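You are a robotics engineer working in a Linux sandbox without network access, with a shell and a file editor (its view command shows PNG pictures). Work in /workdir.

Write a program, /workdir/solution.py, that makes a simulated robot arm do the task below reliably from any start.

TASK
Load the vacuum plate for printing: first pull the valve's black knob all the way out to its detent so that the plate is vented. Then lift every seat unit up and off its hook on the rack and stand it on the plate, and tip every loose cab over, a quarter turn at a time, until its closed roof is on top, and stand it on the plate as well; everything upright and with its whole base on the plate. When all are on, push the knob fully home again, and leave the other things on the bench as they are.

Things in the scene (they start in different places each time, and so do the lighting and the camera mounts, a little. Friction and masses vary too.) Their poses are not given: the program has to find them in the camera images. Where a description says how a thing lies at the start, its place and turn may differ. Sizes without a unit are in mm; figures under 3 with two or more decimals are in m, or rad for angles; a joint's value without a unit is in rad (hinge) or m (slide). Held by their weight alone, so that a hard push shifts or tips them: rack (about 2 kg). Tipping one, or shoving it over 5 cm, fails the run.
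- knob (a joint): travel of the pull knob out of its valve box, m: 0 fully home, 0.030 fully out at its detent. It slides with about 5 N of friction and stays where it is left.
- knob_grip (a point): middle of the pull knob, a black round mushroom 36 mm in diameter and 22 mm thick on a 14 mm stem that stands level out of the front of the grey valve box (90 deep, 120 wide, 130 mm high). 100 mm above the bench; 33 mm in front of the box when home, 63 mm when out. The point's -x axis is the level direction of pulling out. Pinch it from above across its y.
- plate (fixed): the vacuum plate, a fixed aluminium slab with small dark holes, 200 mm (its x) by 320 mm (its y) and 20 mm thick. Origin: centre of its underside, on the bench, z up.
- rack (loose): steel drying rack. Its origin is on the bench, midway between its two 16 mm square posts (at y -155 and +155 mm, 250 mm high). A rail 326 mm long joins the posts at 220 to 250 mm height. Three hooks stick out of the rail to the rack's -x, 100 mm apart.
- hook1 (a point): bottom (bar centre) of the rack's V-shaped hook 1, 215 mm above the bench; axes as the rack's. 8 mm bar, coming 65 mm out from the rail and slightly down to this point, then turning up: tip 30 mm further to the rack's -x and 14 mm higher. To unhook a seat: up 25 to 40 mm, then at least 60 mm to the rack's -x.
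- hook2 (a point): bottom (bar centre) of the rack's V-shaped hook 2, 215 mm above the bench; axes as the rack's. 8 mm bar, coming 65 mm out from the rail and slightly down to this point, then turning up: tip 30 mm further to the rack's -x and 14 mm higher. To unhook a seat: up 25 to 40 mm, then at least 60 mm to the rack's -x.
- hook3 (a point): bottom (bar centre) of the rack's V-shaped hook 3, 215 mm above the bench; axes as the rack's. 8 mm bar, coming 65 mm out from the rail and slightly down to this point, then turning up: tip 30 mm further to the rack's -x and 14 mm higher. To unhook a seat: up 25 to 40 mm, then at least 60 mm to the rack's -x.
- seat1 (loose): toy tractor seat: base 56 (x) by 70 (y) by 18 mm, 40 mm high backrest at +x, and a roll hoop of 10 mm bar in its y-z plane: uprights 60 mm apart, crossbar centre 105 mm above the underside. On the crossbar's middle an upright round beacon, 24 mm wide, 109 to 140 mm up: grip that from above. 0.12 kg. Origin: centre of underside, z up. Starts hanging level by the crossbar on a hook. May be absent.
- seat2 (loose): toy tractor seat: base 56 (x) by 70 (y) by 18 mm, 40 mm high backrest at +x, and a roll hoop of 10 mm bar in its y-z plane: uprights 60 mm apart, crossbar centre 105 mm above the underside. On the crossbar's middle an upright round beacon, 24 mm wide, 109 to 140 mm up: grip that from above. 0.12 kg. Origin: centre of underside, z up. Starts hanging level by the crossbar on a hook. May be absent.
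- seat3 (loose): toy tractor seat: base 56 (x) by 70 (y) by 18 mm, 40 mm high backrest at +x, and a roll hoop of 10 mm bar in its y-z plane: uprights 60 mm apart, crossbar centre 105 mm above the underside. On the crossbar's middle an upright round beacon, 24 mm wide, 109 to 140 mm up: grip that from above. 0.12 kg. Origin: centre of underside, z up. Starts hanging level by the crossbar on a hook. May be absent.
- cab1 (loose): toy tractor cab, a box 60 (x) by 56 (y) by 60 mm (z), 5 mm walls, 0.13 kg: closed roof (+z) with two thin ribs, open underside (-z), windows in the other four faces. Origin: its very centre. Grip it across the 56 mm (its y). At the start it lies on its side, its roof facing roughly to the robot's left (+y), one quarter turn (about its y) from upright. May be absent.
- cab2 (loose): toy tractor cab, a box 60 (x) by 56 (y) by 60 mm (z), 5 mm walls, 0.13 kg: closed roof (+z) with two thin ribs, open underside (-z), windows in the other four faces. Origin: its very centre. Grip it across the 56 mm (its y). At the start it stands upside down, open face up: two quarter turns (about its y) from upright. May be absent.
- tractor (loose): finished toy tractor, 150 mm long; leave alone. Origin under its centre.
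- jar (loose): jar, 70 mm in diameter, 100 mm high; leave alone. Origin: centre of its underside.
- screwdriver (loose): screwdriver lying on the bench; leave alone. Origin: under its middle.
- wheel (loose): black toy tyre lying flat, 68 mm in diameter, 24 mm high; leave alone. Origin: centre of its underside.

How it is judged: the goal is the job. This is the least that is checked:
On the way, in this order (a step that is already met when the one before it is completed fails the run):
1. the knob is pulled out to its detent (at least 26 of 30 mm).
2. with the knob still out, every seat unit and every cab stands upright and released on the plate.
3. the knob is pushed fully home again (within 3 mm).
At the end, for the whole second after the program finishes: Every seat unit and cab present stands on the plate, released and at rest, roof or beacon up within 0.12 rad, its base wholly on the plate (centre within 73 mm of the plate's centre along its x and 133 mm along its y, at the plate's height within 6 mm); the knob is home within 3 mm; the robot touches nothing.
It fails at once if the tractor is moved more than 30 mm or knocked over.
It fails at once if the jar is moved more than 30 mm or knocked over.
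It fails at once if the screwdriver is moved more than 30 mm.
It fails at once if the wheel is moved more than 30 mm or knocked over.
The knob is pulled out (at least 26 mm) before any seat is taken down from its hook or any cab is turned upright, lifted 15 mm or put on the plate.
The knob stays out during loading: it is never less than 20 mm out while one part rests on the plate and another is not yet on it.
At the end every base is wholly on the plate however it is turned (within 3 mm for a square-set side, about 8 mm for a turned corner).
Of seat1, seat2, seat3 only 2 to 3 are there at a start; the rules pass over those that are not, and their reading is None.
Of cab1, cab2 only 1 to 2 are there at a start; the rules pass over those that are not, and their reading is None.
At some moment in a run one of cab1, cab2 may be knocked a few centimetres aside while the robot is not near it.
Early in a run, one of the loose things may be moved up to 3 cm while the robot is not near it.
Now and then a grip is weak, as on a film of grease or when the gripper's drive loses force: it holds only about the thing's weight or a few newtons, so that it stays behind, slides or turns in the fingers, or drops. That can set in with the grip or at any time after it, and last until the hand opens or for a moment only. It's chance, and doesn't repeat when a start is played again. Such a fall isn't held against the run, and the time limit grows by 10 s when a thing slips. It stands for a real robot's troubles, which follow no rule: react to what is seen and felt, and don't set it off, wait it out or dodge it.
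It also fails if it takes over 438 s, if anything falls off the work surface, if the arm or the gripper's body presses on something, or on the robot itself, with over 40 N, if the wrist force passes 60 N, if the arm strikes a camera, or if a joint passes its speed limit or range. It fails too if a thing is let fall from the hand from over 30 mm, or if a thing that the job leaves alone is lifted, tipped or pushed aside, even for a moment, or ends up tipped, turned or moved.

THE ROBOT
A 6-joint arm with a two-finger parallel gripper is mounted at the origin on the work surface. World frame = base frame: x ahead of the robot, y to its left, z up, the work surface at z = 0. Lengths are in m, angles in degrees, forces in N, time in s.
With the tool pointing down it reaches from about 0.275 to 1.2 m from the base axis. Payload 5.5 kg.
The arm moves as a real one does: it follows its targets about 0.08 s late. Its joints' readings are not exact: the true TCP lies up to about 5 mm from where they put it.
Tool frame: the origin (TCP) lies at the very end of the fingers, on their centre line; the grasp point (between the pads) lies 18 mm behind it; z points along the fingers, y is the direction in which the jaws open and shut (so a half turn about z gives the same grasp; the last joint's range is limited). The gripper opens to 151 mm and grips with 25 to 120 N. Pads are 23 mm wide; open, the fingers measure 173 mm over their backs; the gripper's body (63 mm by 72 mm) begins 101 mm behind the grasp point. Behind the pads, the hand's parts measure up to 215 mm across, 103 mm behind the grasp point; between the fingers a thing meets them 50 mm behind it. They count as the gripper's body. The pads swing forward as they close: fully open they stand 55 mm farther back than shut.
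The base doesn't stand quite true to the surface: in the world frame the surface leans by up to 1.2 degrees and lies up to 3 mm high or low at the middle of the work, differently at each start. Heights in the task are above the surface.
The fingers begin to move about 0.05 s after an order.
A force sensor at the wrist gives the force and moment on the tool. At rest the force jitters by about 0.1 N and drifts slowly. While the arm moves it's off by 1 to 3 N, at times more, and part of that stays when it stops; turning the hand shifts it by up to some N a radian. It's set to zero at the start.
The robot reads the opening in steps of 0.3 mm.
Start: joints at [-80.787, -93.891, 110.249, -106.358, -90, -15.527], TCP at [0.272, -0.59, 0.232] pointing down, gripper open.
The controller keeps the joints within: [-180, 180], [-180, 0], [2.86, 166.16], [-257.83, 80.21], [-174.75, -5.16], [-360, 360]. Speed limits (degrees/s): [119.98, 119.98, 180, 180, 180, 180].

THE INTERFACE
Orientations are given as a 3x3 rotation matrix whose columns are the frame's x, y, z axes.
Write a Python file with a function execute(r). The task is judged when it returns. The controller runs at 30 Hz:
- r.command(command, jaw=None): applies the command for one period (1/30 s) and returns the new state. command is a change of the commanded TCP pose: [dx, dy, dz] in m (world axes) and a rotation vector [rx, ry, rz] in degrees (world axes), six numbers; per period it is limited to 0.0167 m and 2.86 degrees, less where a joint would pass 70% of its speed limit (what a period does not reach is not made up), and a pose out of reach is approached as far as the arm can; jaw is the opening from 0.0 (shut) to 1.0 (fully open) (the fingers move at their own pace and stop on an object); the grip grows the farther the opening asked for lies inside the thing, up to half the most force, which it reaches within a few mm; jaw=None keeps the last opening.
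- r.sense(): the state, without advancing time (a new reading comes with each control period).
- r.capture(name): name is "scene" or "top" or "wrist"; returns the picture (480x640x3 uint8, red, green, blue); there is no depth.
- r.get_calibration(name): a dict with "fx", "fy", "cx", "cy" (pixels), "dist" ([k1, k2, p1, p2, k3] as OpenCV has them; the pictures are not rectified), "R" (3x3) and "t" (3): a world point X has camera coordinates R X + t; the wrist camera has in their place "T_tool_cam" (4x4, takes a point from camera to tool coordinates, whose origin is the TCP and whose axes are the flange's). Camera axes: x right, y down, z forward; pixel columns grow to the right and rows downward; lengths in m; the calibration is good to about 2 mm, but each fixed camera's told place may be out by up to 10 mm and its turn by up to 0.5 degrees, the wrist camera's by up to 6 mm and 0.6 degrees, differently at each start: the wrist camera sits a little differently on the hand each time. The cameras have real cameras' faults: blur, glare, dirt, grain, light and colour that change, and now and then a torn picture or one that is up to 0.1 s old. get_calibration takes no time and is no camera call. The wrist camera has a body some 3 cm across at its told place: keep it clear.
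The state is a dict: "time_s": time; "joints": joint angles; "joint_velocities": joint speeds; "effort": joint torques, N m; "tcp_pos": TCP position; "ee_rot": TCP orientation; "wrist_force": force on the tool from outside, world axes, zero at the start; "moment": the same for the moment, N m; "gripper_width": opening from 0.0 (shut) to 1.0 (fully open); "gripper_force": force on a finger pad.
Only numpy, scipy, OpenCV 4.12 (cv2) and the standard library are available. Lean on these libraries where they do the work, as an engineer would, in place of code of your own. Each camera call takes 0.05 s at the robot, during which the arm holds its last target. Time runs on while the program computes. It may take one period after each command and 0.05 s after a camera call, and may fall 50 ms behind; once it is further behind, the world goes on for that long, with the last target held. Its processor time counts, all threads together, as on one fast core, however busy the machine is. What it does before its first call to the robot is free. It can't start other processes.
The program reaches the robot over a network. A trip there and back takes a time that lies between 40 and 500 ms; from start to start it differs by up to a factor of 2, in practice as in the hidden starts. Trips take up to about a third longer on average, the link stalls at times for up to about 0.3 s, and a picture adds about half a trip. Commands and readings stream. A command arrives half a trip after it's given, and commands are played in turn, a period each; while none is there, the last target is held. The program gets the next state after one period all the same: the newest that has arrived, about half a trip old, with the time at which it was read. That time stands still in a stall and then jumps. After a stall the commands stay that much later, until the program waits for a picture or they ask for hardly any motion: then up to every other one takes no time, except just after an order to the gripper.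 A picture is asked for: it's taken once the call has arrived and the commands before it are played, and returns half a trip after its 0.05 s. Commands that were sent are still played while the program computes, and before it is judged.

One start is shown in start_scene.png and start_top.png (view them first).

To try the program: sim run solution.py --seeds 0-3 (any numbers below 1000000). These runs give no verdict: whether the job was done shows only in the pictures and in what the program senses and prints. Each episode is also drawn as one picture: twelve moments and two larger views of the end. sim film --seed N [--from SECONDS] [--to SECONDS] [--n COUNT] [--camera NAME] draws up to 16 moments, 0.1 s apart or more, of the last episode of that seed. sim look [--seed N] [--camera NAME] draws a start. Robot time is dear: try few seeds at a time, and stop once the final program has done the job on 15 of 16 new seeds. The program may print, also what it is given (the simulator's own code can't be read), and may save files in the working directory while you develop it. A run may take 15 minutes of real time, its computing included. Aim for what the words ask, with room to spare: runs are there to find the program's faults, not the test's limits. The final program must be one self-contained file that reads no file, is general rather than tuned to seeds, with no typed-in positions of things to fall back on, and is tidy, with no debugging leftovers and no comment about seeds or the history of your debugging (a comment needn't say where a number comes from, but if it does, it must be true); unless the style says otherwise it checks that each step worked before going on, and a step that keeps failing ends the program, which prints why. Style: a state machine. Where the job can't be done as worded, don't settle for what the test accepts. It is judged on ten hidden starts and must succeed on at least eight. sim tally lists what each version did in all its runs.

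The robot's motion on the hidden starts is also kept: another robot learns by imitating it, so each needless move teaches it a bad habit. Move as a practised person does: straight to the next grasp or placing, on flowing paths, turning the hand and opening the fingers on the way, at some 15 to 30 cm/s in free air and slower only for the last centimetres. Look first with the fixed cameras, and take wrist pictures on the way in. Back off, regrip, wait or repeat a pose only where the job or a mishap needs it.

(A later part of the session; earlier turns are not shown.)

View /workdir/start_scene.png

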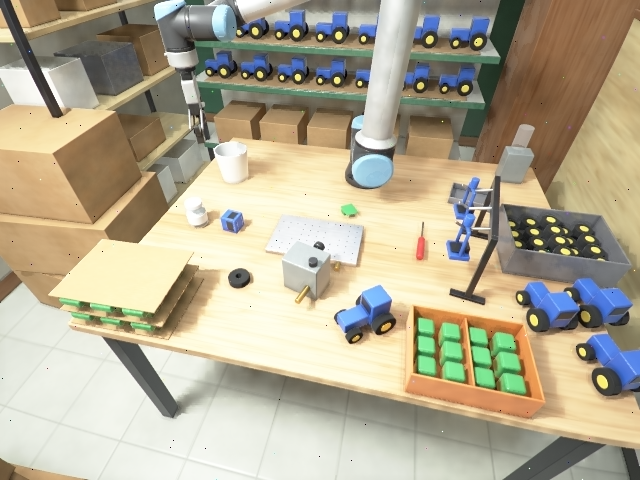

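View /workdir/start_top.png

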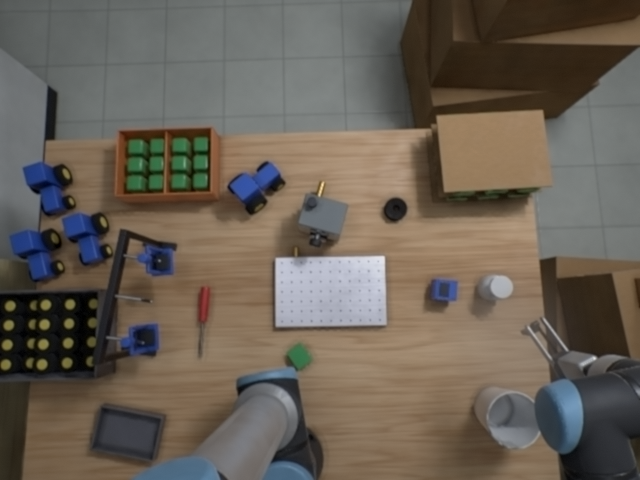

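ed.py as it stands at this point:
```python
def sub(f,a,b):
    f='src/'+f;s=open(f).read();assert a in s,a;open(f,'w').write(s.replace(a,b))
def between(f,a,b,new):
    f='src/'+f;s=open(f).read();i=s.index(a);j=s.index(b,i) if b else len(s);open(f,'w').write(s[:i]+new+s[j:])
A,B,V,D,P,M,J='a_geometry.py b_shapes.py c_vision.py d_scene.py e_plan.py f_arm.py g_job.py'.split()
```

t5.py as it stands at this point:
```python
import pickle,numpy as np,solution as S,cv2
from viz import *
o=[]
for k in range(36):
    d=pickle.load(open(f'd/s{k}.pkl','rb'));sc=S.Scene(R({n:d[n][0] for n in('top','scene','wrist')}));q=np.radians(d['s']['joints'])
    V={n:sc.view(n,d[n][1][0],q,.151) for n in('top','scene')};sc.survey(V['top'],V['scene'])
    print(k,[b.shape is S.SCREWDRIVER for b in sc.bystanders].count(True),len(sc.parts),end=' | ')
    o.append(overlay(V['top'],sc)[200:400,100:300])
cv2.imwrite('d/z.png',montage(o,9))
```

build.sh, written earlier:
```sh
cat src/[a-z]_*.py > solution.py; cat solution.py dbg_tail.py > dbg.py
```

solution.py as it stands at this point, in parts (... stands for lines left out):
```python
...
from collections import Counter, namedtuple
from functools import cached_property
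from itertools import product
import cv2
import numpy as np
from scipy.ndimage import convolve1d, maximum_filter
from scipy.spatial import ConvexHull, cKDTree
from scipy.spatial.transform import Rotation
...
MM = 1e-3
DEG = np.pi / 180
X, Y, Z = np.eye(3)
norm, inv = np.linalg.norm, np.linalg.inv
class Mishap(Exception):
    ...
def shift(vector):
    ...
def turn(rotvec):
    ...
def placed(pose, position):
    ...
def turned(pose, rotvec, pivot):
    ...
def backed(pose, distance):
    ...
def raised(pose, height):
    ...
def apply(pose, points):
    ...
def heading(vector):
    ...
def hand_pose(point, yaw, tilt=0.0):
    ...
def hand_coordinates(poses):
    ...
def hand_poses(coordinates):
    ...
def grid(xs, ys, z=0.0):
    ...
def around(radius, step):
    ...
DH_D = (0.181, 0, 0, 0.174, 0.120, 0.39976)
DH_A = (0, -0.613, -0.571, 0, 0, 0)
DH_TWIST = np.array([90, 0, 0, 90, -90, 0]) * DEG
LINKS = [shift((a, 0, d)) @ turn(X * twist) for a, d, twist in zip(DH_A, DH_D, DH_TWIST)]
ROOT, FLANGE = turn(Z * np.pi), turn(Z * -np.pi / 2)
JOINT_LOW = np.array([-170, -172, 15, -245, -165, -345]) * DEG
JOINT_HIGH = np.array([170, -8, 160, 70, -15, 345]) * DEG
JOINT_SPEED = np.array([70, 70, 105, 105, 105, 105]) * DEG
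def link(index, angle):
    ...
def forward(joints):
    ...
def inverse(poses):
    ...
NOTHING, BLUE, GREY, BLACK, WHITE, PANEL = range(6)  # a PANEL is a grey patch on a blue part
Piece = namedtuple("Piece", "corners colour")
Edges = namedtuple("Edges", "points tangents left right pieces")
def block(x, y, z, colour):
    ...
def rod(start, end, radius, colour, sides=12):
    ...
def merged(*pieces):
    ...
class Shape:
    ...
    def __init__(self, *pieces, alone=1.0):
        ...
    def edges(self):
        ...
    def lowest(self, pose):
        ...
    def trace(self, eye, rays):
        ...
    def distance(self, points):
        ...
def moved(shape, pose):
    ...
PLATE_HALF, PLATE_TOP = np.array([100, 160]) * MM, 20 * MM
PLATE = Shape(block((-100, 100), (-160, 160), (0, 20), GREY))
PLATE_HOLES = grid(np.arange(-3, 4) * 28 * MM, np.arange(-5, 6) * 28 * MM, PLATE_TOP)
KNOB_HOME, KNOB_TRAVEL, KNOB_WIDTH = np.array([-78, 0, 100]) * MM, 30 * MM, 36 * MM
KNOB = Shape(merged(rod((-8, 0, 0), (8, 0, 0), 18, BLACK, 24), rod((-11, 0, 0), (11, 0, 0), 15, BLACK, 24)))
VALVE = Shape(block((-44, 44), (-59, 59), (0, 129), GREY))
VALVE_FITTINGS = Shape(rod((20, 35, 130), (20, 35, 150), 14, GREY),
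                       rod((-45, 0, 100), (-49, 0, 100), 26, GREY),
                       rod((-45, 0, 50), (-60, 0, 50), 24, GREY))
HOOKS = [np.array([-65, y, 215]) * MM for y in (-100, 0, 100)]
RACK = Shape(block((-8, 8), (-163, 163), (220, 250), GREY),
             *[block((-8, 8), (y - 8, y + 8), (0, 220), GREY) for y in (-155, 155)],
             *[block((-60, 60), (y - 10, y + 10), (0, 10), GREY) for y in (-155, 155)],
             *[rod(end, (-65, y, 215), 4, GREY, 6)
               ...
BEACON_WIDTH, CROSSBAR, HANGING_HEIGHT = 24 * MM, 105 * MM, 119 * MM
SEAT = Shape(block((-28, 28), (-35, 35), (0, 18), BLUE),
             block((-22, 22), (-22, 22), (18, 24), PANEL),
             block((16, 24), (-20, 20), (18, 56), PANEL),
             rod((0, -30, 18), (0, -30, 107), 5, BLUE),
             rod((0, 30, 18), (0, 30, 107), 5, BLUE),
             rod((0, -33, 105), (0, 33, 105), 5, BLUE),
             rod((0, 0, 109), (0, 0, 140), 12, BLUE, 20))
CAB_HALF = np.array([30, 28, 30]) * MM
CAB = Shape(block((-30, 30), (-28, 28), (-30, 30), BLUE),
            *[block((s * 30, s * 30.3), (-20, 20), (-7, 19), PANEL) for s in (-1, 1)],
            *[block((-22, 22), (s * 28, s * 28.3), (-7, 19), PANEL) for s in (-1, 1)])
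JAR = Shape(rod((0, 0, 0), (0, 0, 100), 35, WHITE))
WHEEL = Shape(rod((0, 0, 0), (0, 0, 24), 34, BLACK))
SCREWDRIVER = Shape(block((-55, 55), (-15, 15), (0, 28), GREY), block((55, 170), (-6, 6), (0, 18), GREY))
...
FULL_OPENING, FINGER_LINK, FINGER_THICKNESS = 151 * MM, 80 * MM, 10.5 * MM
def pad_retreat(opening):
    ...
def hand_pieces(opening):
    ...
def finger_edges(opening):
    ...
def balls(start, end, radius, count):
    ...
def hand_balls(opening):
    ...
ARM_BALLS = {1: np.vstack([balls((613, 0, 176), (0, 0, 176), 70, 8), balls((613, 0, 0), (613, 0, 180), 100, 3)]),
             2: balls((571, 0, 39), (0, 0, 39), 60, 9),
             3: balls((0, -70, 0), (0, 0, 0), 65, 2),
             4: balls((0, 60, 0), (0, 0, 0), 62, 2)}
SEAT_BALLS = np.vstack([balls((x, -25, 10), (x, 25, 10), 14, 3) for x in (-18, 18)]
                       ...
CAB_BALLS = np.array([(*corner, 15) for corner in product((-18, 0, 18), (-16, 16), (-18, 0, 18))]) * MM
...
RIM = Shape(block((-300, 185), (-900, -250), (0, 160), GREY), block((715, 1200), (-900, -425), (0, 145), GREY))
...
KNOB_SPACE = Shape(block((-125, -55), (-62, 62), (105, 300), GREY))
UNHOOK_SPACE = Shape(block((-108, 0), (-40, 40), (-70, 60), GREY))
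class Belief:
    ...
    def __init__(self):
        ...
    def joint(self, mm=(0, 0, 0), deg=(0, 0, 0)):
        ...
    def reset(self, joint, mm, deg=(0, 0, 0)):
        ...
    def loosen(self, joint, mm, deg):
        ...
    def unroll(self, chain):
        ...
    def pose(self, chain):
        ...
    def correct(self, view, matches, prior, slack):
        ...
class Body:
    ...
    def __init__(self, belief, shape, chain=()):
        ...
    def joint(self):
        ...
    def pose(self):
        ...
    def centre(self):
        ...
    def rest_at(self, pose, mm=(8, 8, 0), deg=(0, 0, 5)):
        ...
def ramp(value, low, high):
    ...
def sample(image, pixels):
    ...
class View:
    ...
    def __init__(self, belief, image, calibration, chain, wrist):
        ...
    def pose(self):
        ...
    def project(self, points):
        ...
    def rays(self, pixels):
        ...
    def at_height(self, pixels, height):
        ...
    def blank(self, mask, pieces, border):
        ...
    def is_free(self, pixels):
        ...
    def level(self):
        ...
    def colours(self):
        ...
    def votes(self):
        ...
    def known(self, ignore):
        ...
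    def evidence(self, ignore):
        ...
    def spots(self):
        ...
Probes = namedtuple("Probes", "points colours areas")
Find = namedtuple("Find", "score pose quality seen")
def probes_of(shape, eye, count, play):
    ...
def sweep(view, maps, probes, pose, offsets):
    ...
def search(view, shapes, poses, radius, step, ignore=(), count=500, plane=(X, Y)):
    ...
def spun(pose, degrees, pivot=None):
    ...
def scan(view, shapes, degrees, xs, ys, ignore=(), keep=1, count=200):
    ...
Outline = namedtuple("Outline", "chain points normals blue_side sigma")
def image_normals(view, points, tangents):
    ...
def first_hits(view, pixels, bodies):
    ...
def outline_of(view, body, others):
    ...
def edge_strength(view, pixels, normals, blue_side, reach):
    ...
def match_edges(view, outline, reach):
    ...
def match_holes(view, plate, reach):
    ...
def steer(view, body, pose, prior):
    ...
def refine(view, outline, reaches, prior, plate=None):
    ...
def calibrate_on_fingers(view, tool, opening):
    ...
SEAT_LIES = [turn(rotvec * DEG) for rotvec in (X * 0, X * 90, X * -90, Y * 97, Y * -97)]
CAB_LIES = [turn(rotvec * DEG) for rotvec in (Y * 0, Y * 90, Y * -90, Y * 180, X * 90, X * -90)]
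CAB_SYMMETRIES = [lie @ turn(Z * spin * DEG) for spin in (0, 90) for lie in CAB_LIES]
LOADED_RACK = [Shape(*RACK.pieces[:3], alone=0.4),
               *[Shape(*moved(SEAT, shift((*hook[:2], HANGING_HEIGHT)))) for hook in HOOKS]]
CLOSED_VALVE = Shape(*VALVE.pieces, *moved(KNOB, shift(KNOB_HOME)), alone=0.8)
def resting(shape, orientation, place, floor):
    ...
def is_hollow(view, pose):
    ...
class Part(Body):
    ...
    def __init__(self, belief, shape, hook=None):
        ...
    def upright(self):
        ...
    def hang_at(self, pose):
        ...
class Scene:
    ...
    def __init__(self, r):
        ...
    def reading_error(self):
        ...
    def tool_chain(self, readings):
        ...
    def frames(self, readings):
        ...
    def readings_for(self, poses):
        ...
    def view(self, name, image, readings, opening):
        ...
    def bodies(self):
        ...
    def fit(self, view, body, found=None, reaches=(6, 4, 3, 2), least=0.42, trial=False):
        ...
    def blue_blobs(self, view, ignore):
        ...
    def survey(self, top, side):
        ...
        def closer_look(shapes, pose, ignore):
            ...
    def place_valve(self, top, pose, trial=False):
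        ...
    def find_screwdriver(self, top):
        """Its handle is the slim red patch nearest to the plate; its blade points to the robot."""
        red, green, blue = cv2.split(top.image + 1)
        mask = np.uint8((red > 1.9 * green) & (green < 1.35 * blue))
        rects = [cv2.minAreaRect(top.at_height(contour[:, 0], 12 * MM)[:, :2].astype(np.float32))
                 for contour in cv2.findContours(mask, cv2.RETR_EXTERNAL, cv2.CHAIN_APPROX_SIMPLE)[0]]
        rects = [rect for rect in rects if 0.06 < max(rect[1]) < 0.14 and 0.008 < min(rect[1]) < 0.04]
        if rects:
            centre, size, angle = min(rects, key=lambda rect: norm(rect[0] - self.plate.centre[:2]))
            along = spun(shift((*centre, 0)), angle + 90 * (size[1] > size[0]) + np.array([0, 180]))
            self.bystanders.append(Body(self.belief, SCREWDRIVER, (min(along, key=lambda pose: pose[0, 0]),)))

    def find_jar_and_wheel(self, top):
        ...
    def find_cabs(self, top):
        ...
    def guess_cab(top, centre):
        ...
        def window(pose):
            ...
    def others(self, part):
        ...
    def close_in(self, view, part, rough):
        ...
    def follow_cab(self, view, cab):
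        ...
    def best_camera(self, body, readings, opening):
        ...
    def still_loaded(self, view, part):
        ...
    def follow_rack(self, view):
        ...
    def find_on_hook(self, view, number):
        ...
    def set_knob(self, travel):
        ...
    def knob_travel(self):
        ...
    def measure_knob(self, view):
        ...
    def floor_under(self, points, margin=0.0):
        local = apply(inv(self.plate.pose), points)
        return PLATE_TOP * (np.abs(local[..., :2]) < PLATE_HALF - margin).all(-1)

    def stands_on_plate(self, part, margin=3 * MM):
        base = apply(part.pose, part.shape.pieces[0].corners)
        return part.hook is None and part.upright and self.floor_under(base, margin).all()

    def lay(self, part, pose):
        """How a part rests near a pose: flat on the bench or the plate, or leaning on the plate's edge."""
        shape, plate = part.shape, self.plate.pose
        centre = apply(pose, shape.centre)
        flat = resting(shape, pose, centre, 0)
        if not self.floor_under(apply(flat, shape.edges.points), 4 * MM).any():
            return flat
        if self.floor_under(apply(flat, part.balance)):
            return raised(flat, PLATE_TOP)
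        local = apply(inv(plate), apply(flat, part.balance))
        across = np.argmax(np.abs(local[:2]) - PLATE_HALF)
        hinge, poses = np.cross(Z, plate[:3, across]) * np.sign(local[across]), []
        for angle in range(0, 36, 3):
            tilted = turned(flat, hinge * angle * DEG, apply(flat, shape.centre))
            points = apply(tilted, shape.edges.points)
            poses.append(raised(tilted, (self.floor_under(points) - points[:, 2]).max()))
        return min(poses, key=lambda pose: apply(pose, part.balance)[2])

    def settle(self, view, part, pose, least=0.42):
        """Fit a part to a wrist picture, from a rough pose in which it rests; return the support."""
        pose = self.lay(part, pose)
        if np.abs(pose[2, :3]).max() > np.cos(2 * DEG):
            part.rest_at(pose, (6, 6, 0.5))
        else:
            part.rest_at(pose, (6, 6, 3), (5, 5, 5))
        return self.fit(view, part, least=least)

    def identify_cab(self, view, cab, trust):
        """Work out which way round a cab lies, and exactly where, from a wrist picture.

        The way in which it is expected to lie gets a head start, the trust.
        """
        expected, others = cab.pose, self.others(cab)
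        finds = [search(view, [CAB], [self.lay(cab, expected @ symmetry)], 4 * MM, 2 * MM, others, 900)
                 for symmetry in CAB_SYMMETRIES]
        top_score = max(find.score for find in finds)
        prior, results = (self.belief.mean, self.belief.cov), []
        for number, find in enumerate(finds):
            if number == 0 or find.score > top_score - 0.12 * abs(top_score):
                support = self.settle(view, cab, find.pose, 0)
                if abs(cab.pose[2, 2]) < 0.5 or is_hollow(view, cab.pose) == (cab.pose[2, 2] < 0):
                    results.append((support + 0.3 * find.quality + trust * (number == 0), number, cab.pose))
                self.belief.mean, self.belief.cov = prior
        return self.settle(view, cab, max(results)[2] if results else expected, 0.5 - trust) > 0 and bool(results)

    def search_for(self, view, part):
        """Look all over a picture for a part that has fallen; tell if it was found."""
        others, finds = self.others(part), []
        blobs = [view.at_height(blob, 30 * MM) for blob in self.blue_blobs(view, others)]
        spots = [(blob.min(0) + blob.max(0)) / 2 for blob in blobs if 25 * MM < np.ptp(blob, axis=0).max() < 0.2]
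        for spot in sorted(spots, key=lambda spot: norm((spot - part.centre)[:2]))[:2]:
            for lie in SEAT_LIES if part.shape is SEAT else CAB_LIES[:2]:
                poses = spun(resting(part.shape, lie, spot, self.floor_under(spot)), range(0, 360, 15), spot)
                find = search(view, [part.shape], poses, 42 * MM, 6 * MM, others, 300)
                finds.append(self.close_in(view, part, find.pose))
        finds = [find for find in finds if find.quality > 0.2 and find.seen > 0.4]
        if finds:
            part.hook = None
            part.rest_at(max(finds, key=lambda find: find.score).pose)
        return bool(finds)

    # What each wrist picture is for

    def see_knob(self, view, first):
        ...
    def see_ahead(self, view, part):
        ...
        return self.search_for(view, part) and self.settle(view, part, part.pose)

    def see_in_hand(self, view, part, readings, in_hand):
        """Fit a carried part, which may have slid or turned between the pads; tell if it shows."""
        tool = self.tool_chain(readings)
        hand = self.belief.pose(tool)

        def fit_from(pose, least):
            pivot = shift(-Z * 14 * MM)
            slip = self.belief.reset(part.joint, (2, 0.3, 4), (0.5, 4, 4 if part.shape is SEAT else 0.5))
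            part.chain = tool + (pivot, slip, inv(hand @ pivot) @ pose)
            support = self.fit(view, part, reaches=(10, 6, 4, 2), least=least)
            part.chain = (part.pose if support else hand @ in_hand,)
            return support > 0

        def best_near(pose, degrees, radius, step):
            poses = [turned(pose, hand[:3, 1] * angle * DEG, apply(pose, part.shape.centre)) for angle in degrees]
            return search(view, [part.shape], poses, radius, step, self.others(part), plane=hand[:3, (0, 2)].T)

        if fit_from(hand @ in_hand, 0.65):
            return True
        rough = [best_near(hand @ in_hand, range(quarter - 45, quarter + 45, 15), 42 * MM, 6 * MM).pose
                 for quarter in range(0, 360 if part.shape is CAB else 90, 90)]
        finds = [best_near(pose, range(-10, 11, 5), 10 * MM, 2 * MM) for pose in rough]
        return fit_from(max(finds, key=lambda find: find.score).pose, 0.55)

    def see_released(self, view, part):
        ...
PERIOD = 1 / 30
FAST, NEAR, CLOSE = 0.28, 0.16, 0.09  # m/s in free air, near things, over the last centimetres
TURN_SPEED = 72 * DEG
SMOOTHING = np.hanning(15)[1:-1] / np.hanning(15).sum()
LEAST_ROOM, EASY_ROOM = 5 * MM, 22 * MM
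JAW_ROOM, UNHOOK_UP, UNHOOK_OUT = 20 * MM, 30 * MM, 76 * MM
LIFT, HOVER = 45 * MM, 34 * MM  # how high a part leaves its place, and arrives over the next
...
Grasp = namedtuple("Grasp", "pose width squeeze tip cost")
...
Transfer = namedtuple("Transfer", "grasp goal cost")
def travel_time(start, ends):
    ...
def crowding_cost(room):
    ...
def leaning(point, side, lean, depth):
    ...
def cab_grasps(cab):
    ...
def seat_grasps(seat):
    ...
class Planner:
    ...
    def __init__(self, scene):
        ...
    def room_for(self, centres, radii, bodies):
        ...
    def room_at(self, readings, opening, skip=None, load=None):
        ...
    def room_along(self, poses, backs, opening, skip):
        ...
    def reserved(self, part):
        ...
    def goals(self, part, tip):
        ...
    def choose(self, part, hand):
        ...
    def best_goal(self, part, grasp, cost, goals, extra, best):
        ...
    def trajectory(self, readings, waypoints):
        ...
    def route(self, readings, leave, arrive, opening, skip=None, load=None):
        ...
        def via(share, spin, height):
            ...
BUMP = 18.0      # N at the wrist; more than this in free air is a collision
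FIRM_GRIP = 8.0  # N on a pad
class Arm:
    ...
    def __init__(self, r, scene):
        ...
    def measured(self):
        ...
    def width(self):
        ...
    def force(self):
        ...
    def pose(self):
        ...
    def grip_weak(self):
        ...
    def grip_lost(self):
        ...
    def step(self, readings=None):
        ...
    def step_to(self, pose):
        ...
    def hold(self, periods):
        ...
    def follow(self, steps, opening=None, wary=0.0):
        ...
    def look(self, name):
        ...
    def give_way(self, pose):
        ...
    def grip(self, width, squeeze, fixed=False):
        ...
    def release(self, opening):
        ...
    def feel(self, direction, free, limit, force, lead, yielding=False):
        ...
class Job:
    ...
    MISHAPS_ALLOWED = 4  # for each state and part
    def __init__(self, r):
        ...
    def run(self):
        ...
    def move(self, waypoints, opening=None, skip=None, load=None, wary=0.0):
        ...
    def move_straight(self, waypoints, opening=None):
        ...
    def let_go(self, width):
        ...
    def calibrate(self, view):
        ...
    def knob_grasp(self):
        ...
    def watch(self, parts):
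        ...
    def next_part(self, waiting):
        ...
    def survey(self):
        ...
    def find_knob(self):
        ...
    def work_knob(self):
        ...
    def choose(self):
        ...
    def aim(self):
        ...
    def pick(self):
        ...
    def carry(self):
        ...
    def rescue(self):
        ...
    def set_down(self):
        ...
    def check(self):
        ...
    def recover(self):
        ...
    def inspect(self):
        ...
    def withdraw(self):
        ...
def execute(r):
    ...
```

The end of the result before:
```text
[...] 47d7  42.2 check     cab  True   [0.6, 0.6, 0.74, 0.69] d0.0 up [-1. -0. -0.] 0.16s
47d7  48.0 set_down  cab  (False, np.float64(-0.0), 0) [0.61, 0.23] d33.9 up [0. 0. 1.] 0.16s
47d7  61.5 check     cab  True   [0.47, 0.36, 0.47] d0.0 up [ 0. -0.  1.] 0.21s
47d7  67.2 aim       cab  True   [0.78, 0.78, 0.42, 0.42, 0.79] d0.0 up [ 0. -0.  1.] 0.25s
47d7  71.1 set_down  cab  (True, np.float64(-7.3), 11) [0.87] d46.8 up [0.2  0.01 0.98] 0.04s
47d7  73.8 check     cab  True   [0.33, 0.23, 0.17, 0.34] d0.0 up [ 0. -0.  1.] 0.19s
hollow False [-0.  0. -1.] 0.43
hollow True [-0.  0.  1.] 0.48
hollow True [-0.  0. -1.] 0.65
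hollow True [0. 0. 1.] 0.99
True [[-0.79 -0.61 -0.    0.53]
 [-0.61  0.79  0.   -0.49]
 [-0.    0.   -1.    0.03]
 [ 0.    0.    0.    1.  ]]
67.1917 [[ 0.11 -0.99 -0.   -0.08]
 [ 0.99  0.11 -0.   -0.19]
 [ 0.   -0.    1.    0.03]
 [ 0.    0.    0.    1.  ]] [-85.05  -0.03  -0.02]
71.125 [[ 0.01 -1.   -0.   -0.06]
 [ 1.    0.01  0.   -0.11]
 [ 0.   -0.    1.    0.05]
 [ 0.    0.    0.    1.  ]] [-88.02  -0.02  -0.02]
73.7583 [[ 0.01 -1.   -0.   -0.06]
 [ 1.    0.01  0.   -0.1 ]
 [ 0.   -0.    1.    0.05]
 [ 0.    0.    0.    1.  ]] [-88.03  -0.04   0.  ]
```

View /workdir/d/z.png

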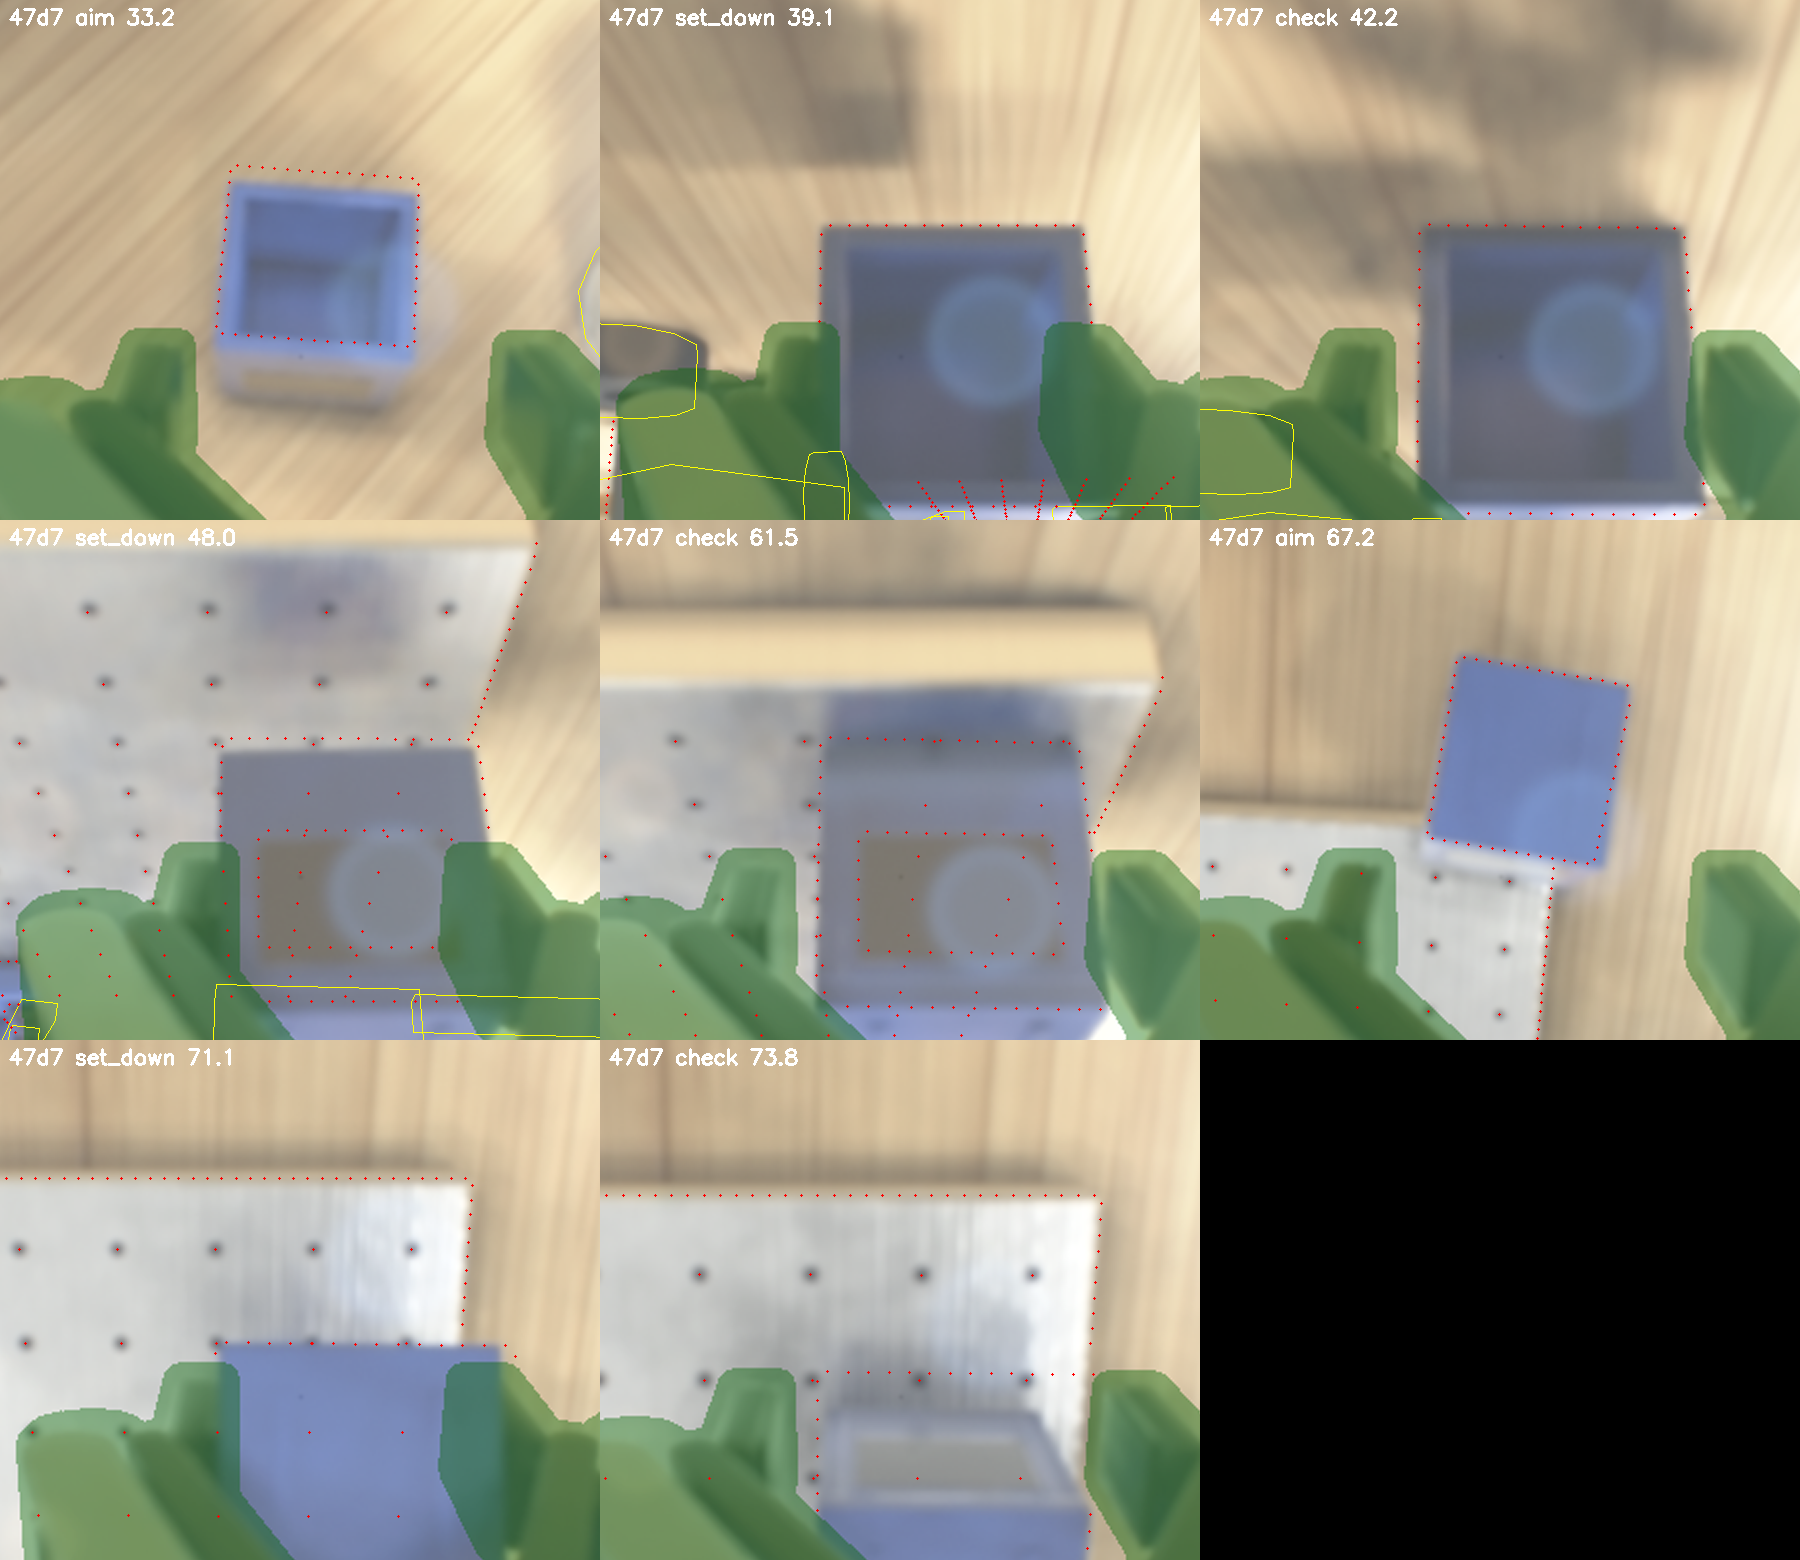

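```bash
cd /workdir && python3 - <<'E'
from ed import *
between(D,'    def settle(','    def search_for','''    def settle(self, view, part, pose, least=0.42):
        """Fit a part to a wrist picture, from a rough pose in which it rests; return the support."""
        pose = self.lay(part, pose)
        if np.abs(pose[2, :3]).max() > np.cos(2 * DEG):
            part.rest_at(pose, (6, 6, 0.5))
        else:
            part.rest_at(pose, (6, 6, 3), (5, 5, 5))
        return self.fit(view, part, least=least)

    def identify_cab(self, view, cab, trust, least=0.47):
        """Work out which way round a cab lies, and exactly where, from a wrist picture; tell if it fits.

        The way in which it is expected to lie gets a head start, the trust.
        """
        expected, others = cab.pose, self.others(cab)
        poses = [self.lay(cab, expected @ symmetry) for symmetry in CAB_SYMMETRIES]
        finds = [search(view, [CAB], [pose], 4 * MM, 2 * MM, others, 900) for pose in poses]
        top_score = max(find.score for find in finds)
        prior, results = (self.belief.mean, self.belief.cov), []

        def try_out(pose, bonus):
            support = self.settle(view, cab, pose, 0)
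            if abs(cab.pose[2, 2]) > 0.5 and is_hollow(view, cab.pose) != (cab.pose[2, 2] < 0):
                pose = cab.pose @ turn(Y * np.pi)
                self.belief.mean, self.belief.cov = prior
                support = self.settle(view, cab, pose, 0)
            results.append((support + bonus, cab.pose, bonus))
            self.belief.mean, self.belief.cov = prior

        for number, find in enumerate(finds):
            if number == 0 or find.score > top_score - 0.12 * abs(top_score):
                try_out(find.pose, 0.3 * find.quality + trust * (number == 0))
        _, pose, bonus = max(results, key=lambda result: result[0])
        for inwards in (10 * MM, 16 * MM):  # close to the plate, it may lean on the edge
            leaning = self.lay(cab, shift(-inwards * self.outwards(pose[:3, 3])) @ pose)
            if np.abs(leaning[2, :3]).max() < np.cos(6 * DEG):
                try_out(leaning, bonus - 0.08)
        return self.settle(view, cab, max(results, key=lambda result: result[0])[1], least) > 0

''')
sub(D,'''    def lay(self''','''    def outwards(self, point):
        """The level direction across the plate's edge that is nearest to a point."""
        local = apply(inv(self.plate.pose), point)
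        across = np.argmax(np.abs(local[:2]) - PLATE_HALF)
        return self.plate.pose[:3, across] * np.sign(local[across])

    def lay(self''')
between(D,"        local = apply(inv(plate), apply(flat","        for angle in range(0, 36","        hinge, poses = np.cross(Z, self.outwards(apply(flat, part.balance))), []\n")
sub(D,"        shape, plate = part.shape, self.plate.pose\n        centre = apply(pose, shape.centre)\n        flat = resting(shape, pose, centre, 0)","        shape = part.shape\n        flat = resting(shape, pose, apply(pose, shape.centre), 0)")
between(D,'        def fit_from(pose','        def best_near','''        def fit_from(pose, trial=False):
            pivot = shift(-Z * 14 * MM)
            slip = self.belief.reset(part.joint, (2, 0.3, 4), (0.5, 4, 4 if part.shape is SEAT else 0.5))
            part.chain = tool + (pivot, slip, inv(hand @ pivot) @ pose)
            return self.fit(view, part, reaches=(10, 6, 4, 2), least=0.53, trial=trial)

''')
between(D,'        if fit_from(hand @ in_hand, 0.65)',None,'''        pose = gripped = hand @ in_hand
        support = fit_from(gripped, trial=True)
        if support < 0.65:
            rough = [best_near(gripped, range(quarter - 45, quarter + 45, 15), 42 * MM, 6 * MM).pose
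                     for quarter in range(0, 360 if part.shape is CAB else 90, 90)]
            finds = [best_near(each, range(-10, 11, 5), 10 * MM, 2 * MM) for each in rough]
            slipped = max(finds, key=lambda find: find.score).pose
            pose = slipped if fit_from(slipped, trial=True) > support + 0.1 else gripped
        fits = fit_from(pose) > 0
        part.chain = (part.pose if fits else gripped,)
        return fits

    def see_released(self, view, part):
        """Fit a part that has just been let go; tell if it rests about as it was set down."""
        if part.hook is not None:
            return self.find_on_hook(view, part.hook) and self.fit(view, part, least=0.35)
        if part.shape is SEAT:
            return self.settle(view, part, part.pose)
        return self.identify_cab(view, part, 0.2, 0.42) or (
            self.follow_cab(view, part) and self.identify_cab(view, part, 0.1, 0.55))
''')
sub(D,'''        red, green, blue = cv2.split(top.image + 1)
        mask = np.uint8((red > 1.9 * green) & (green < 1.35 * blue))
''','''        red, green, blue = cv2.split(cv2.log(top.image + 1))
        redness = red - 1.6 * green + 0.6 * blue
        mask = np.uint8(redness > np.median(redness[140:400, 100:540]) + 0.25)
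''')
E
sh build.sh; python3 t5.py; echo;  python3 t3.py ff1d,1206,ebc2,b3cb,95ab,41e6,5bab,47d7 "x['state'] in ('aim','check','set_down') and thaw(x['before'])[1].name=='cab'" | sed 's/np.float64//g'; python3 t3.py 47d7 "x['t']>29 and x['state']!='find_knob'" >/dev/null
```

View /workdir/d/z.png

```text
0 1 4 | 1 1 3 | 2 1 4 | 3 1 3 | 4 1 4 | 5 1 4 | 6 1 3 | 7 1 4 | 8 1 3 | 9 1 4 | 10 1 5 | 11 1 4 | 12 1 4 | 13 1 4 | 14 1 3 | 15 1 5 | 16 1 3 | 17 1 4 | 18 1 4 | 19 1 4 | 20 1 4 | 21 1 4 | 22 1 5 | 23 1 5 | 24 1 3 | 25 1 5 | 26 1 5 | 27 1 4 | 28 1 3 | 29 1 4 | 30 1 3 | 31 1 5 | 32 1 4 | 33 1 3 | 34 1 5 | 35 1 4 | 
ff1d  45.8 aim       cab  True   [0.76, 0.76, 0.5, 0.5, 0.76] d0.0 up [-1.  0.  0.] 0.18s
ff1d  54.5 aim       cab  True   [0.95, 0.61, 0.95] d0.0 up [-1.  0.  0.] 0.18s
ff1d  59.5 set_down  cab  (np.True_, (1.6), 1) [0.96, 0.96] d22.7 up [-0.01  0.    1.  ] 0.07s
ff1d  62.3 check     cab  True   [0.87, 0.87, 0.87, 0.54, 0.54, 0.54, 0.87] d0.0 up [0. 0. 1.] 0.32s
ff1d  65.3 aim       cab  True   [0.97, 0.49, 0.97] d0.0 up [-0.  0. -1.] 0.23s
ff1d  73.0 set_down  cab  (np.True_, (26.8), 80) [0.52, 0.93, 0.93] d14.3 up [ 0.17 -0.   -0.99] 0.22s
ff1d  74.4 check     cab  True   [0.24, 0.67, 0.88, 0.88, 0.65, 0.88] d0.0 up [-0. -0. -1.] 0.24s
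ff1d  79.6 set_down  cab  (np.True_, (1.9), 3) [0.84, 0.84] d23.4 up [-1.    0.    0.06] 0.06s
ff1d  82.7 check     cab  True   [0.81, 0.52, 0.81] d0.0 up [-1.  0.  0.] 0.14s
ff1d  89.0 set_down  cab  (np.True_, (-1.5), 1) [0.96, 0.96] d25.8 up [-0.01 -0.    1.  ] 0.07s
ff1d  92.3 check     cab  True   [0.98, 0.98, 0.98, 0.57, 0.57, 0.58, 0.98] d0.0 up [0. 0. 1.] 0.28s
1206  45.5 aim       cab  True   [0.55, 0.96, 0.96] d0.0 up [-0.  0. -1.] 0.20s
1206  51.4 set_down  cab  (np.True_, (0.4), 1) [0.91, 0.91] d23.9 up [-1.   -0.    0.02] 0.05s
1206  54.0 check     cab  True   [0.91, 0.64, 0.91] d0.0 up [-1. -0.  0.] 0.16s
1206  62.8 set_down  cab  (np.True_, (46.1), 114) [0.21, 0.7, 0.7] d26.3 up [-0.91 -0.01 -0.41] 0.27s
1206  63.8 check     cab  False  [0.23, 0.01, 0.11] d3.0 up [0. 0. 1.] 0.22s
1206  68.5 aim       cab  True   [0.32, 0.3, 0.21, 0.34, 0.49, 0.64, 0.59, 0.99, 0.99, 0.99, 0.99] d29.5 up [0. 0. 1.] 0.84s
1206  72.4 aim       cab  True   [0.94, 0.94, 0.94, 0.48, 0.48, 0.94] d0.0 up [0. 0. 1.] 0.31s
1206  76.3 set_down  cab  (np.True_, (0.7), 0) [0.96, 0.96] d23.2 up [ 0. -0.  1.] 0.08s
1206  78.5 check     cab  True   [0.97, 0.97, 0.97, 0.36, 0.42, 0.42, 0.97] d0.0 up [0. 0. 1.] 0.29s
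ebc2  36.1 aim       cab  True   [0.5, 0.99, 0.99] d0.0 up [-0.  0. -1.] 0.20s
ebc2  42.7 set_down  cab  (np.True_, (-0.8), 1) [0.82, 0.82] d25.3 up [-1.   -0.    0.02] 0.06s
ebc2  46.2 check     cab  True   [0.81, 0.62, 0.81] d0.0 up [-1.  0.  0.] 0.13s
ebc2  51.1 set_down  cab  (np.True_, (-2.3), 0) [1.0, 1.0] d26.4 up [0. 0. 1.] 0.08s
ebc2  54.6 check     cab  True   [0.91, 0.99, 0.93, 0.51, 0.75, 0.58, 0.91] d0.0 up [0. 0. 1.] 0.32s
ebc2  57.5 aim       cab  True   [0.87, 0.62, 0.51, 0.87] d0.0 up [-1.  0.  0.] 0.20s
ebc2  62.9 set_down  cab  (np.True_, (-0.6), 0) [0.97, 0.97] d24.8 up [-0.01 -0.    1.  ] 0.07s
ebc2  65.4 check     cab  True   [0.93, 0.95, 0.93, 0.54, 0.57, 0.57, 0.93] d0.0 up [0. 0. 1.] 0.35s
b3cb  44.1 aim       cab  True   [0.69, 0.89, 0.89] d0.0 up [-0.  0. -1.] 0.20s
b3cb  50.2 set_down  cab  (np.True_, (0.6), 3) [0.78, 0.78] d24.5 up [-1.    0.    0.05] 0.08s
b3cb  53.0 check     cab  True   [0.74, 0.52, 0.74] d0.0 up [-1. -0.  0.] 0.16s
b3cb  57.8 set_down  cab  (np.True_, (-1.5), 0) [1.0, 1.0] d25.4 up [ 0. -0.  1.] 0.05s
b3cb  60.5 check     cab  True   [0.99, 0.99, 0.99, 0.77, 0.75, 0.67, 0.99] d0.0 up [0. 0. 1.] 0.36s
b3cb  63.4 aim       cab  True   [0.9, 0.51, 0.9] d0.0 up [-1.  0.  0.] 0.16s
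b3cb  68.5 set_down  cab  (np.True_, (0.5), 1) [0.87, 0.87] d23.4 up [-0.02  0.    1.  ] 0.07s
b3cb  70.1 check     cab  True   [0.87, 0.54, 0.87] d0.0 up [0. 0. 1.] 0.22s
95ab  47.1 aim       cab  True   [0.63, 0.93, 0.93] d0.0 up [-0.  0. -1.] 0.25s
95ab  53.6 set_down  cab  (np.True_, (-0.3), 2) [0.86, 0.86] d35.0 up [-1.   -0.    0.04] 0.08s
95ab  57.0 check     cab  True   [0.82, 0.52, 0.82] d0.0 up [-1.  0. -0.] 0.18s
95ab  62.2 set_down  cab  (np.True_, (-0.7), 1) [0.98, 0.98] d35.2 up [-0.02 -0.    1.  ] 0.08s
95ab  64.9 check     cab  True   [0.96, 0.95, 0.95, 0.52, 0.57, 0.56, 0.95] d0.0 up [ 0. -0.  1.] 0.27s
95ab  67.9 aim       cab  True   [0.86, 0.54, 0.54, 0.86] d0.0 up [-1.  0.  0.] 0.18s
95ab  73.6 set_down  cab  (np.True_, (0.7), 1) [0.99, 0.99] d33.7 up [-0.01  0.    1.  ] 0.06s
95ab  76.2 check     cab  True   [0.91, 0.42, 0.4, 0.46, 0.53, 0.53, 0.91] d0.0 up [0. 0. 1.] 0.27s
41e6  36.8 aim       cab  True   [0.51, 0.95, 0.95] d0.0 up [-0.  0. -1.] 0.17s
41e6  43.6 set_down  cab  (np.True_, (-0.8), 4) [0.69, 0.69] d36.7 up [-1.   -0.    0.07] 0.09s
41e6  48.0 check     cab  True   [0.84, 0.52, 0.84] d0.0 up [-1.  0. -0.] 0.15s
41e6  53.0 set_down  cab  (np.True_, (-0.3), 1) [0.9, 0.9] d34.8 up [-0.02 -0.    1.  ] 0.08s
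41e6  56.5 check     cab  True   [0.87, 0.45, 0.87] d0.0 up [0. 0. 1.] 0.20s
41e6  59.5 aim       cab  True   [0.82, 0.83, 0.83, 0.55, 0.84] d0.0 up [-1.  0.  0.] 0.23s
41e6  66.7 set_down  cab  (np.True_, (-1.5), 0) [0.98, 0.98] d35.4 up [-0. -0.  1.] 0.08s
41e6  70.4 check     cab  True   [0.97, 0.97, 0.97, 0.56, 0.57, 0.57, 0.97] d0.0 up [ 0. -0.  1.] 0.31s
5bab  46.0 aim       cab  True   [0.58, 0.95, 0.95] d0.0 up [-0.  0. -1.] 0.20s
5bab  52.2 set_down  cab  (np.True_, (-1.5), 1) [0.91, 0.91] d35.8 up [-1.   -0.    0.02] 0.08s
5bab  55.7 check     cab  True   [0.9, 0.62, 0.9] d0.0 up [-1.  0.  0.] 0.13s
5bab  61.0 set_down  cab  (np.True_, (-1.2), 0) [0.99, 0.99] d35.2 up [-0.  0.  1.] 0.08s
5bab  64.4 check     cab  True   [0.95, 0.96, 0.95, 0.53, 0.55, 0.57, 0.95] d0.0 up [-0. -0.  1.] 0.28s
5bab  70.6 aim       cab  True   [0.97, 0.97, 0.97, 0.48, 0.48, 0.48, 0.97] d0.0 up [-0. -0.  1.] 0.35s
47d7  33.2 aim       cab  True   [0.43, 0.43, 0.48, 0.59, 0.65, 0.99, 0.99, 0.99] d5.4 up [-0.  0. -1.] 0.32s
47d7  39.1 set_down  cab  (np.True_, (0.8), 3) [1.0, 1.0] d34.4 up [-1.    0.    0.06] 0.05s
47d7  42.2 check     cab  True   [0.6, 0.6, 0.74, 0.69] d0.0 up [-1. -0. -0.] 0.14s
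47d7  48.0 set_down  cab  (np.True_, (-2.2), 1) [0.61, 0.23, 0.61] d36.7 up [ 0.01 -0.01  1.  ] 0.24s
47d7  61.5 check     cab  True   [0.47, 0.36, 0.47] d0.0 up [ 0. -0.  1.] 0.18s
47d7  67.2 aim       cab  True   [0.78, 0.78, 0.79, 0.42, 0.42, 0.43, 0.99, 0.63, 0.99] d14.7 up [0.45 0.01 0.89] 0.48s
47d7  71.1 set_down  cab  (np.True_, (-7.3), 11) [0.87, 0.87] d46.8 up [0.2  0.01 0.98] 0.09s
47d7  73.8 check     cab  False  [0.33, 0.23, 0.17, 0.34, 0.36, 0.38, 0.35, 0.33, 0.29, 0.33, 0.36] d32.0 up [ 0. -0.  1.] 0.43s
```

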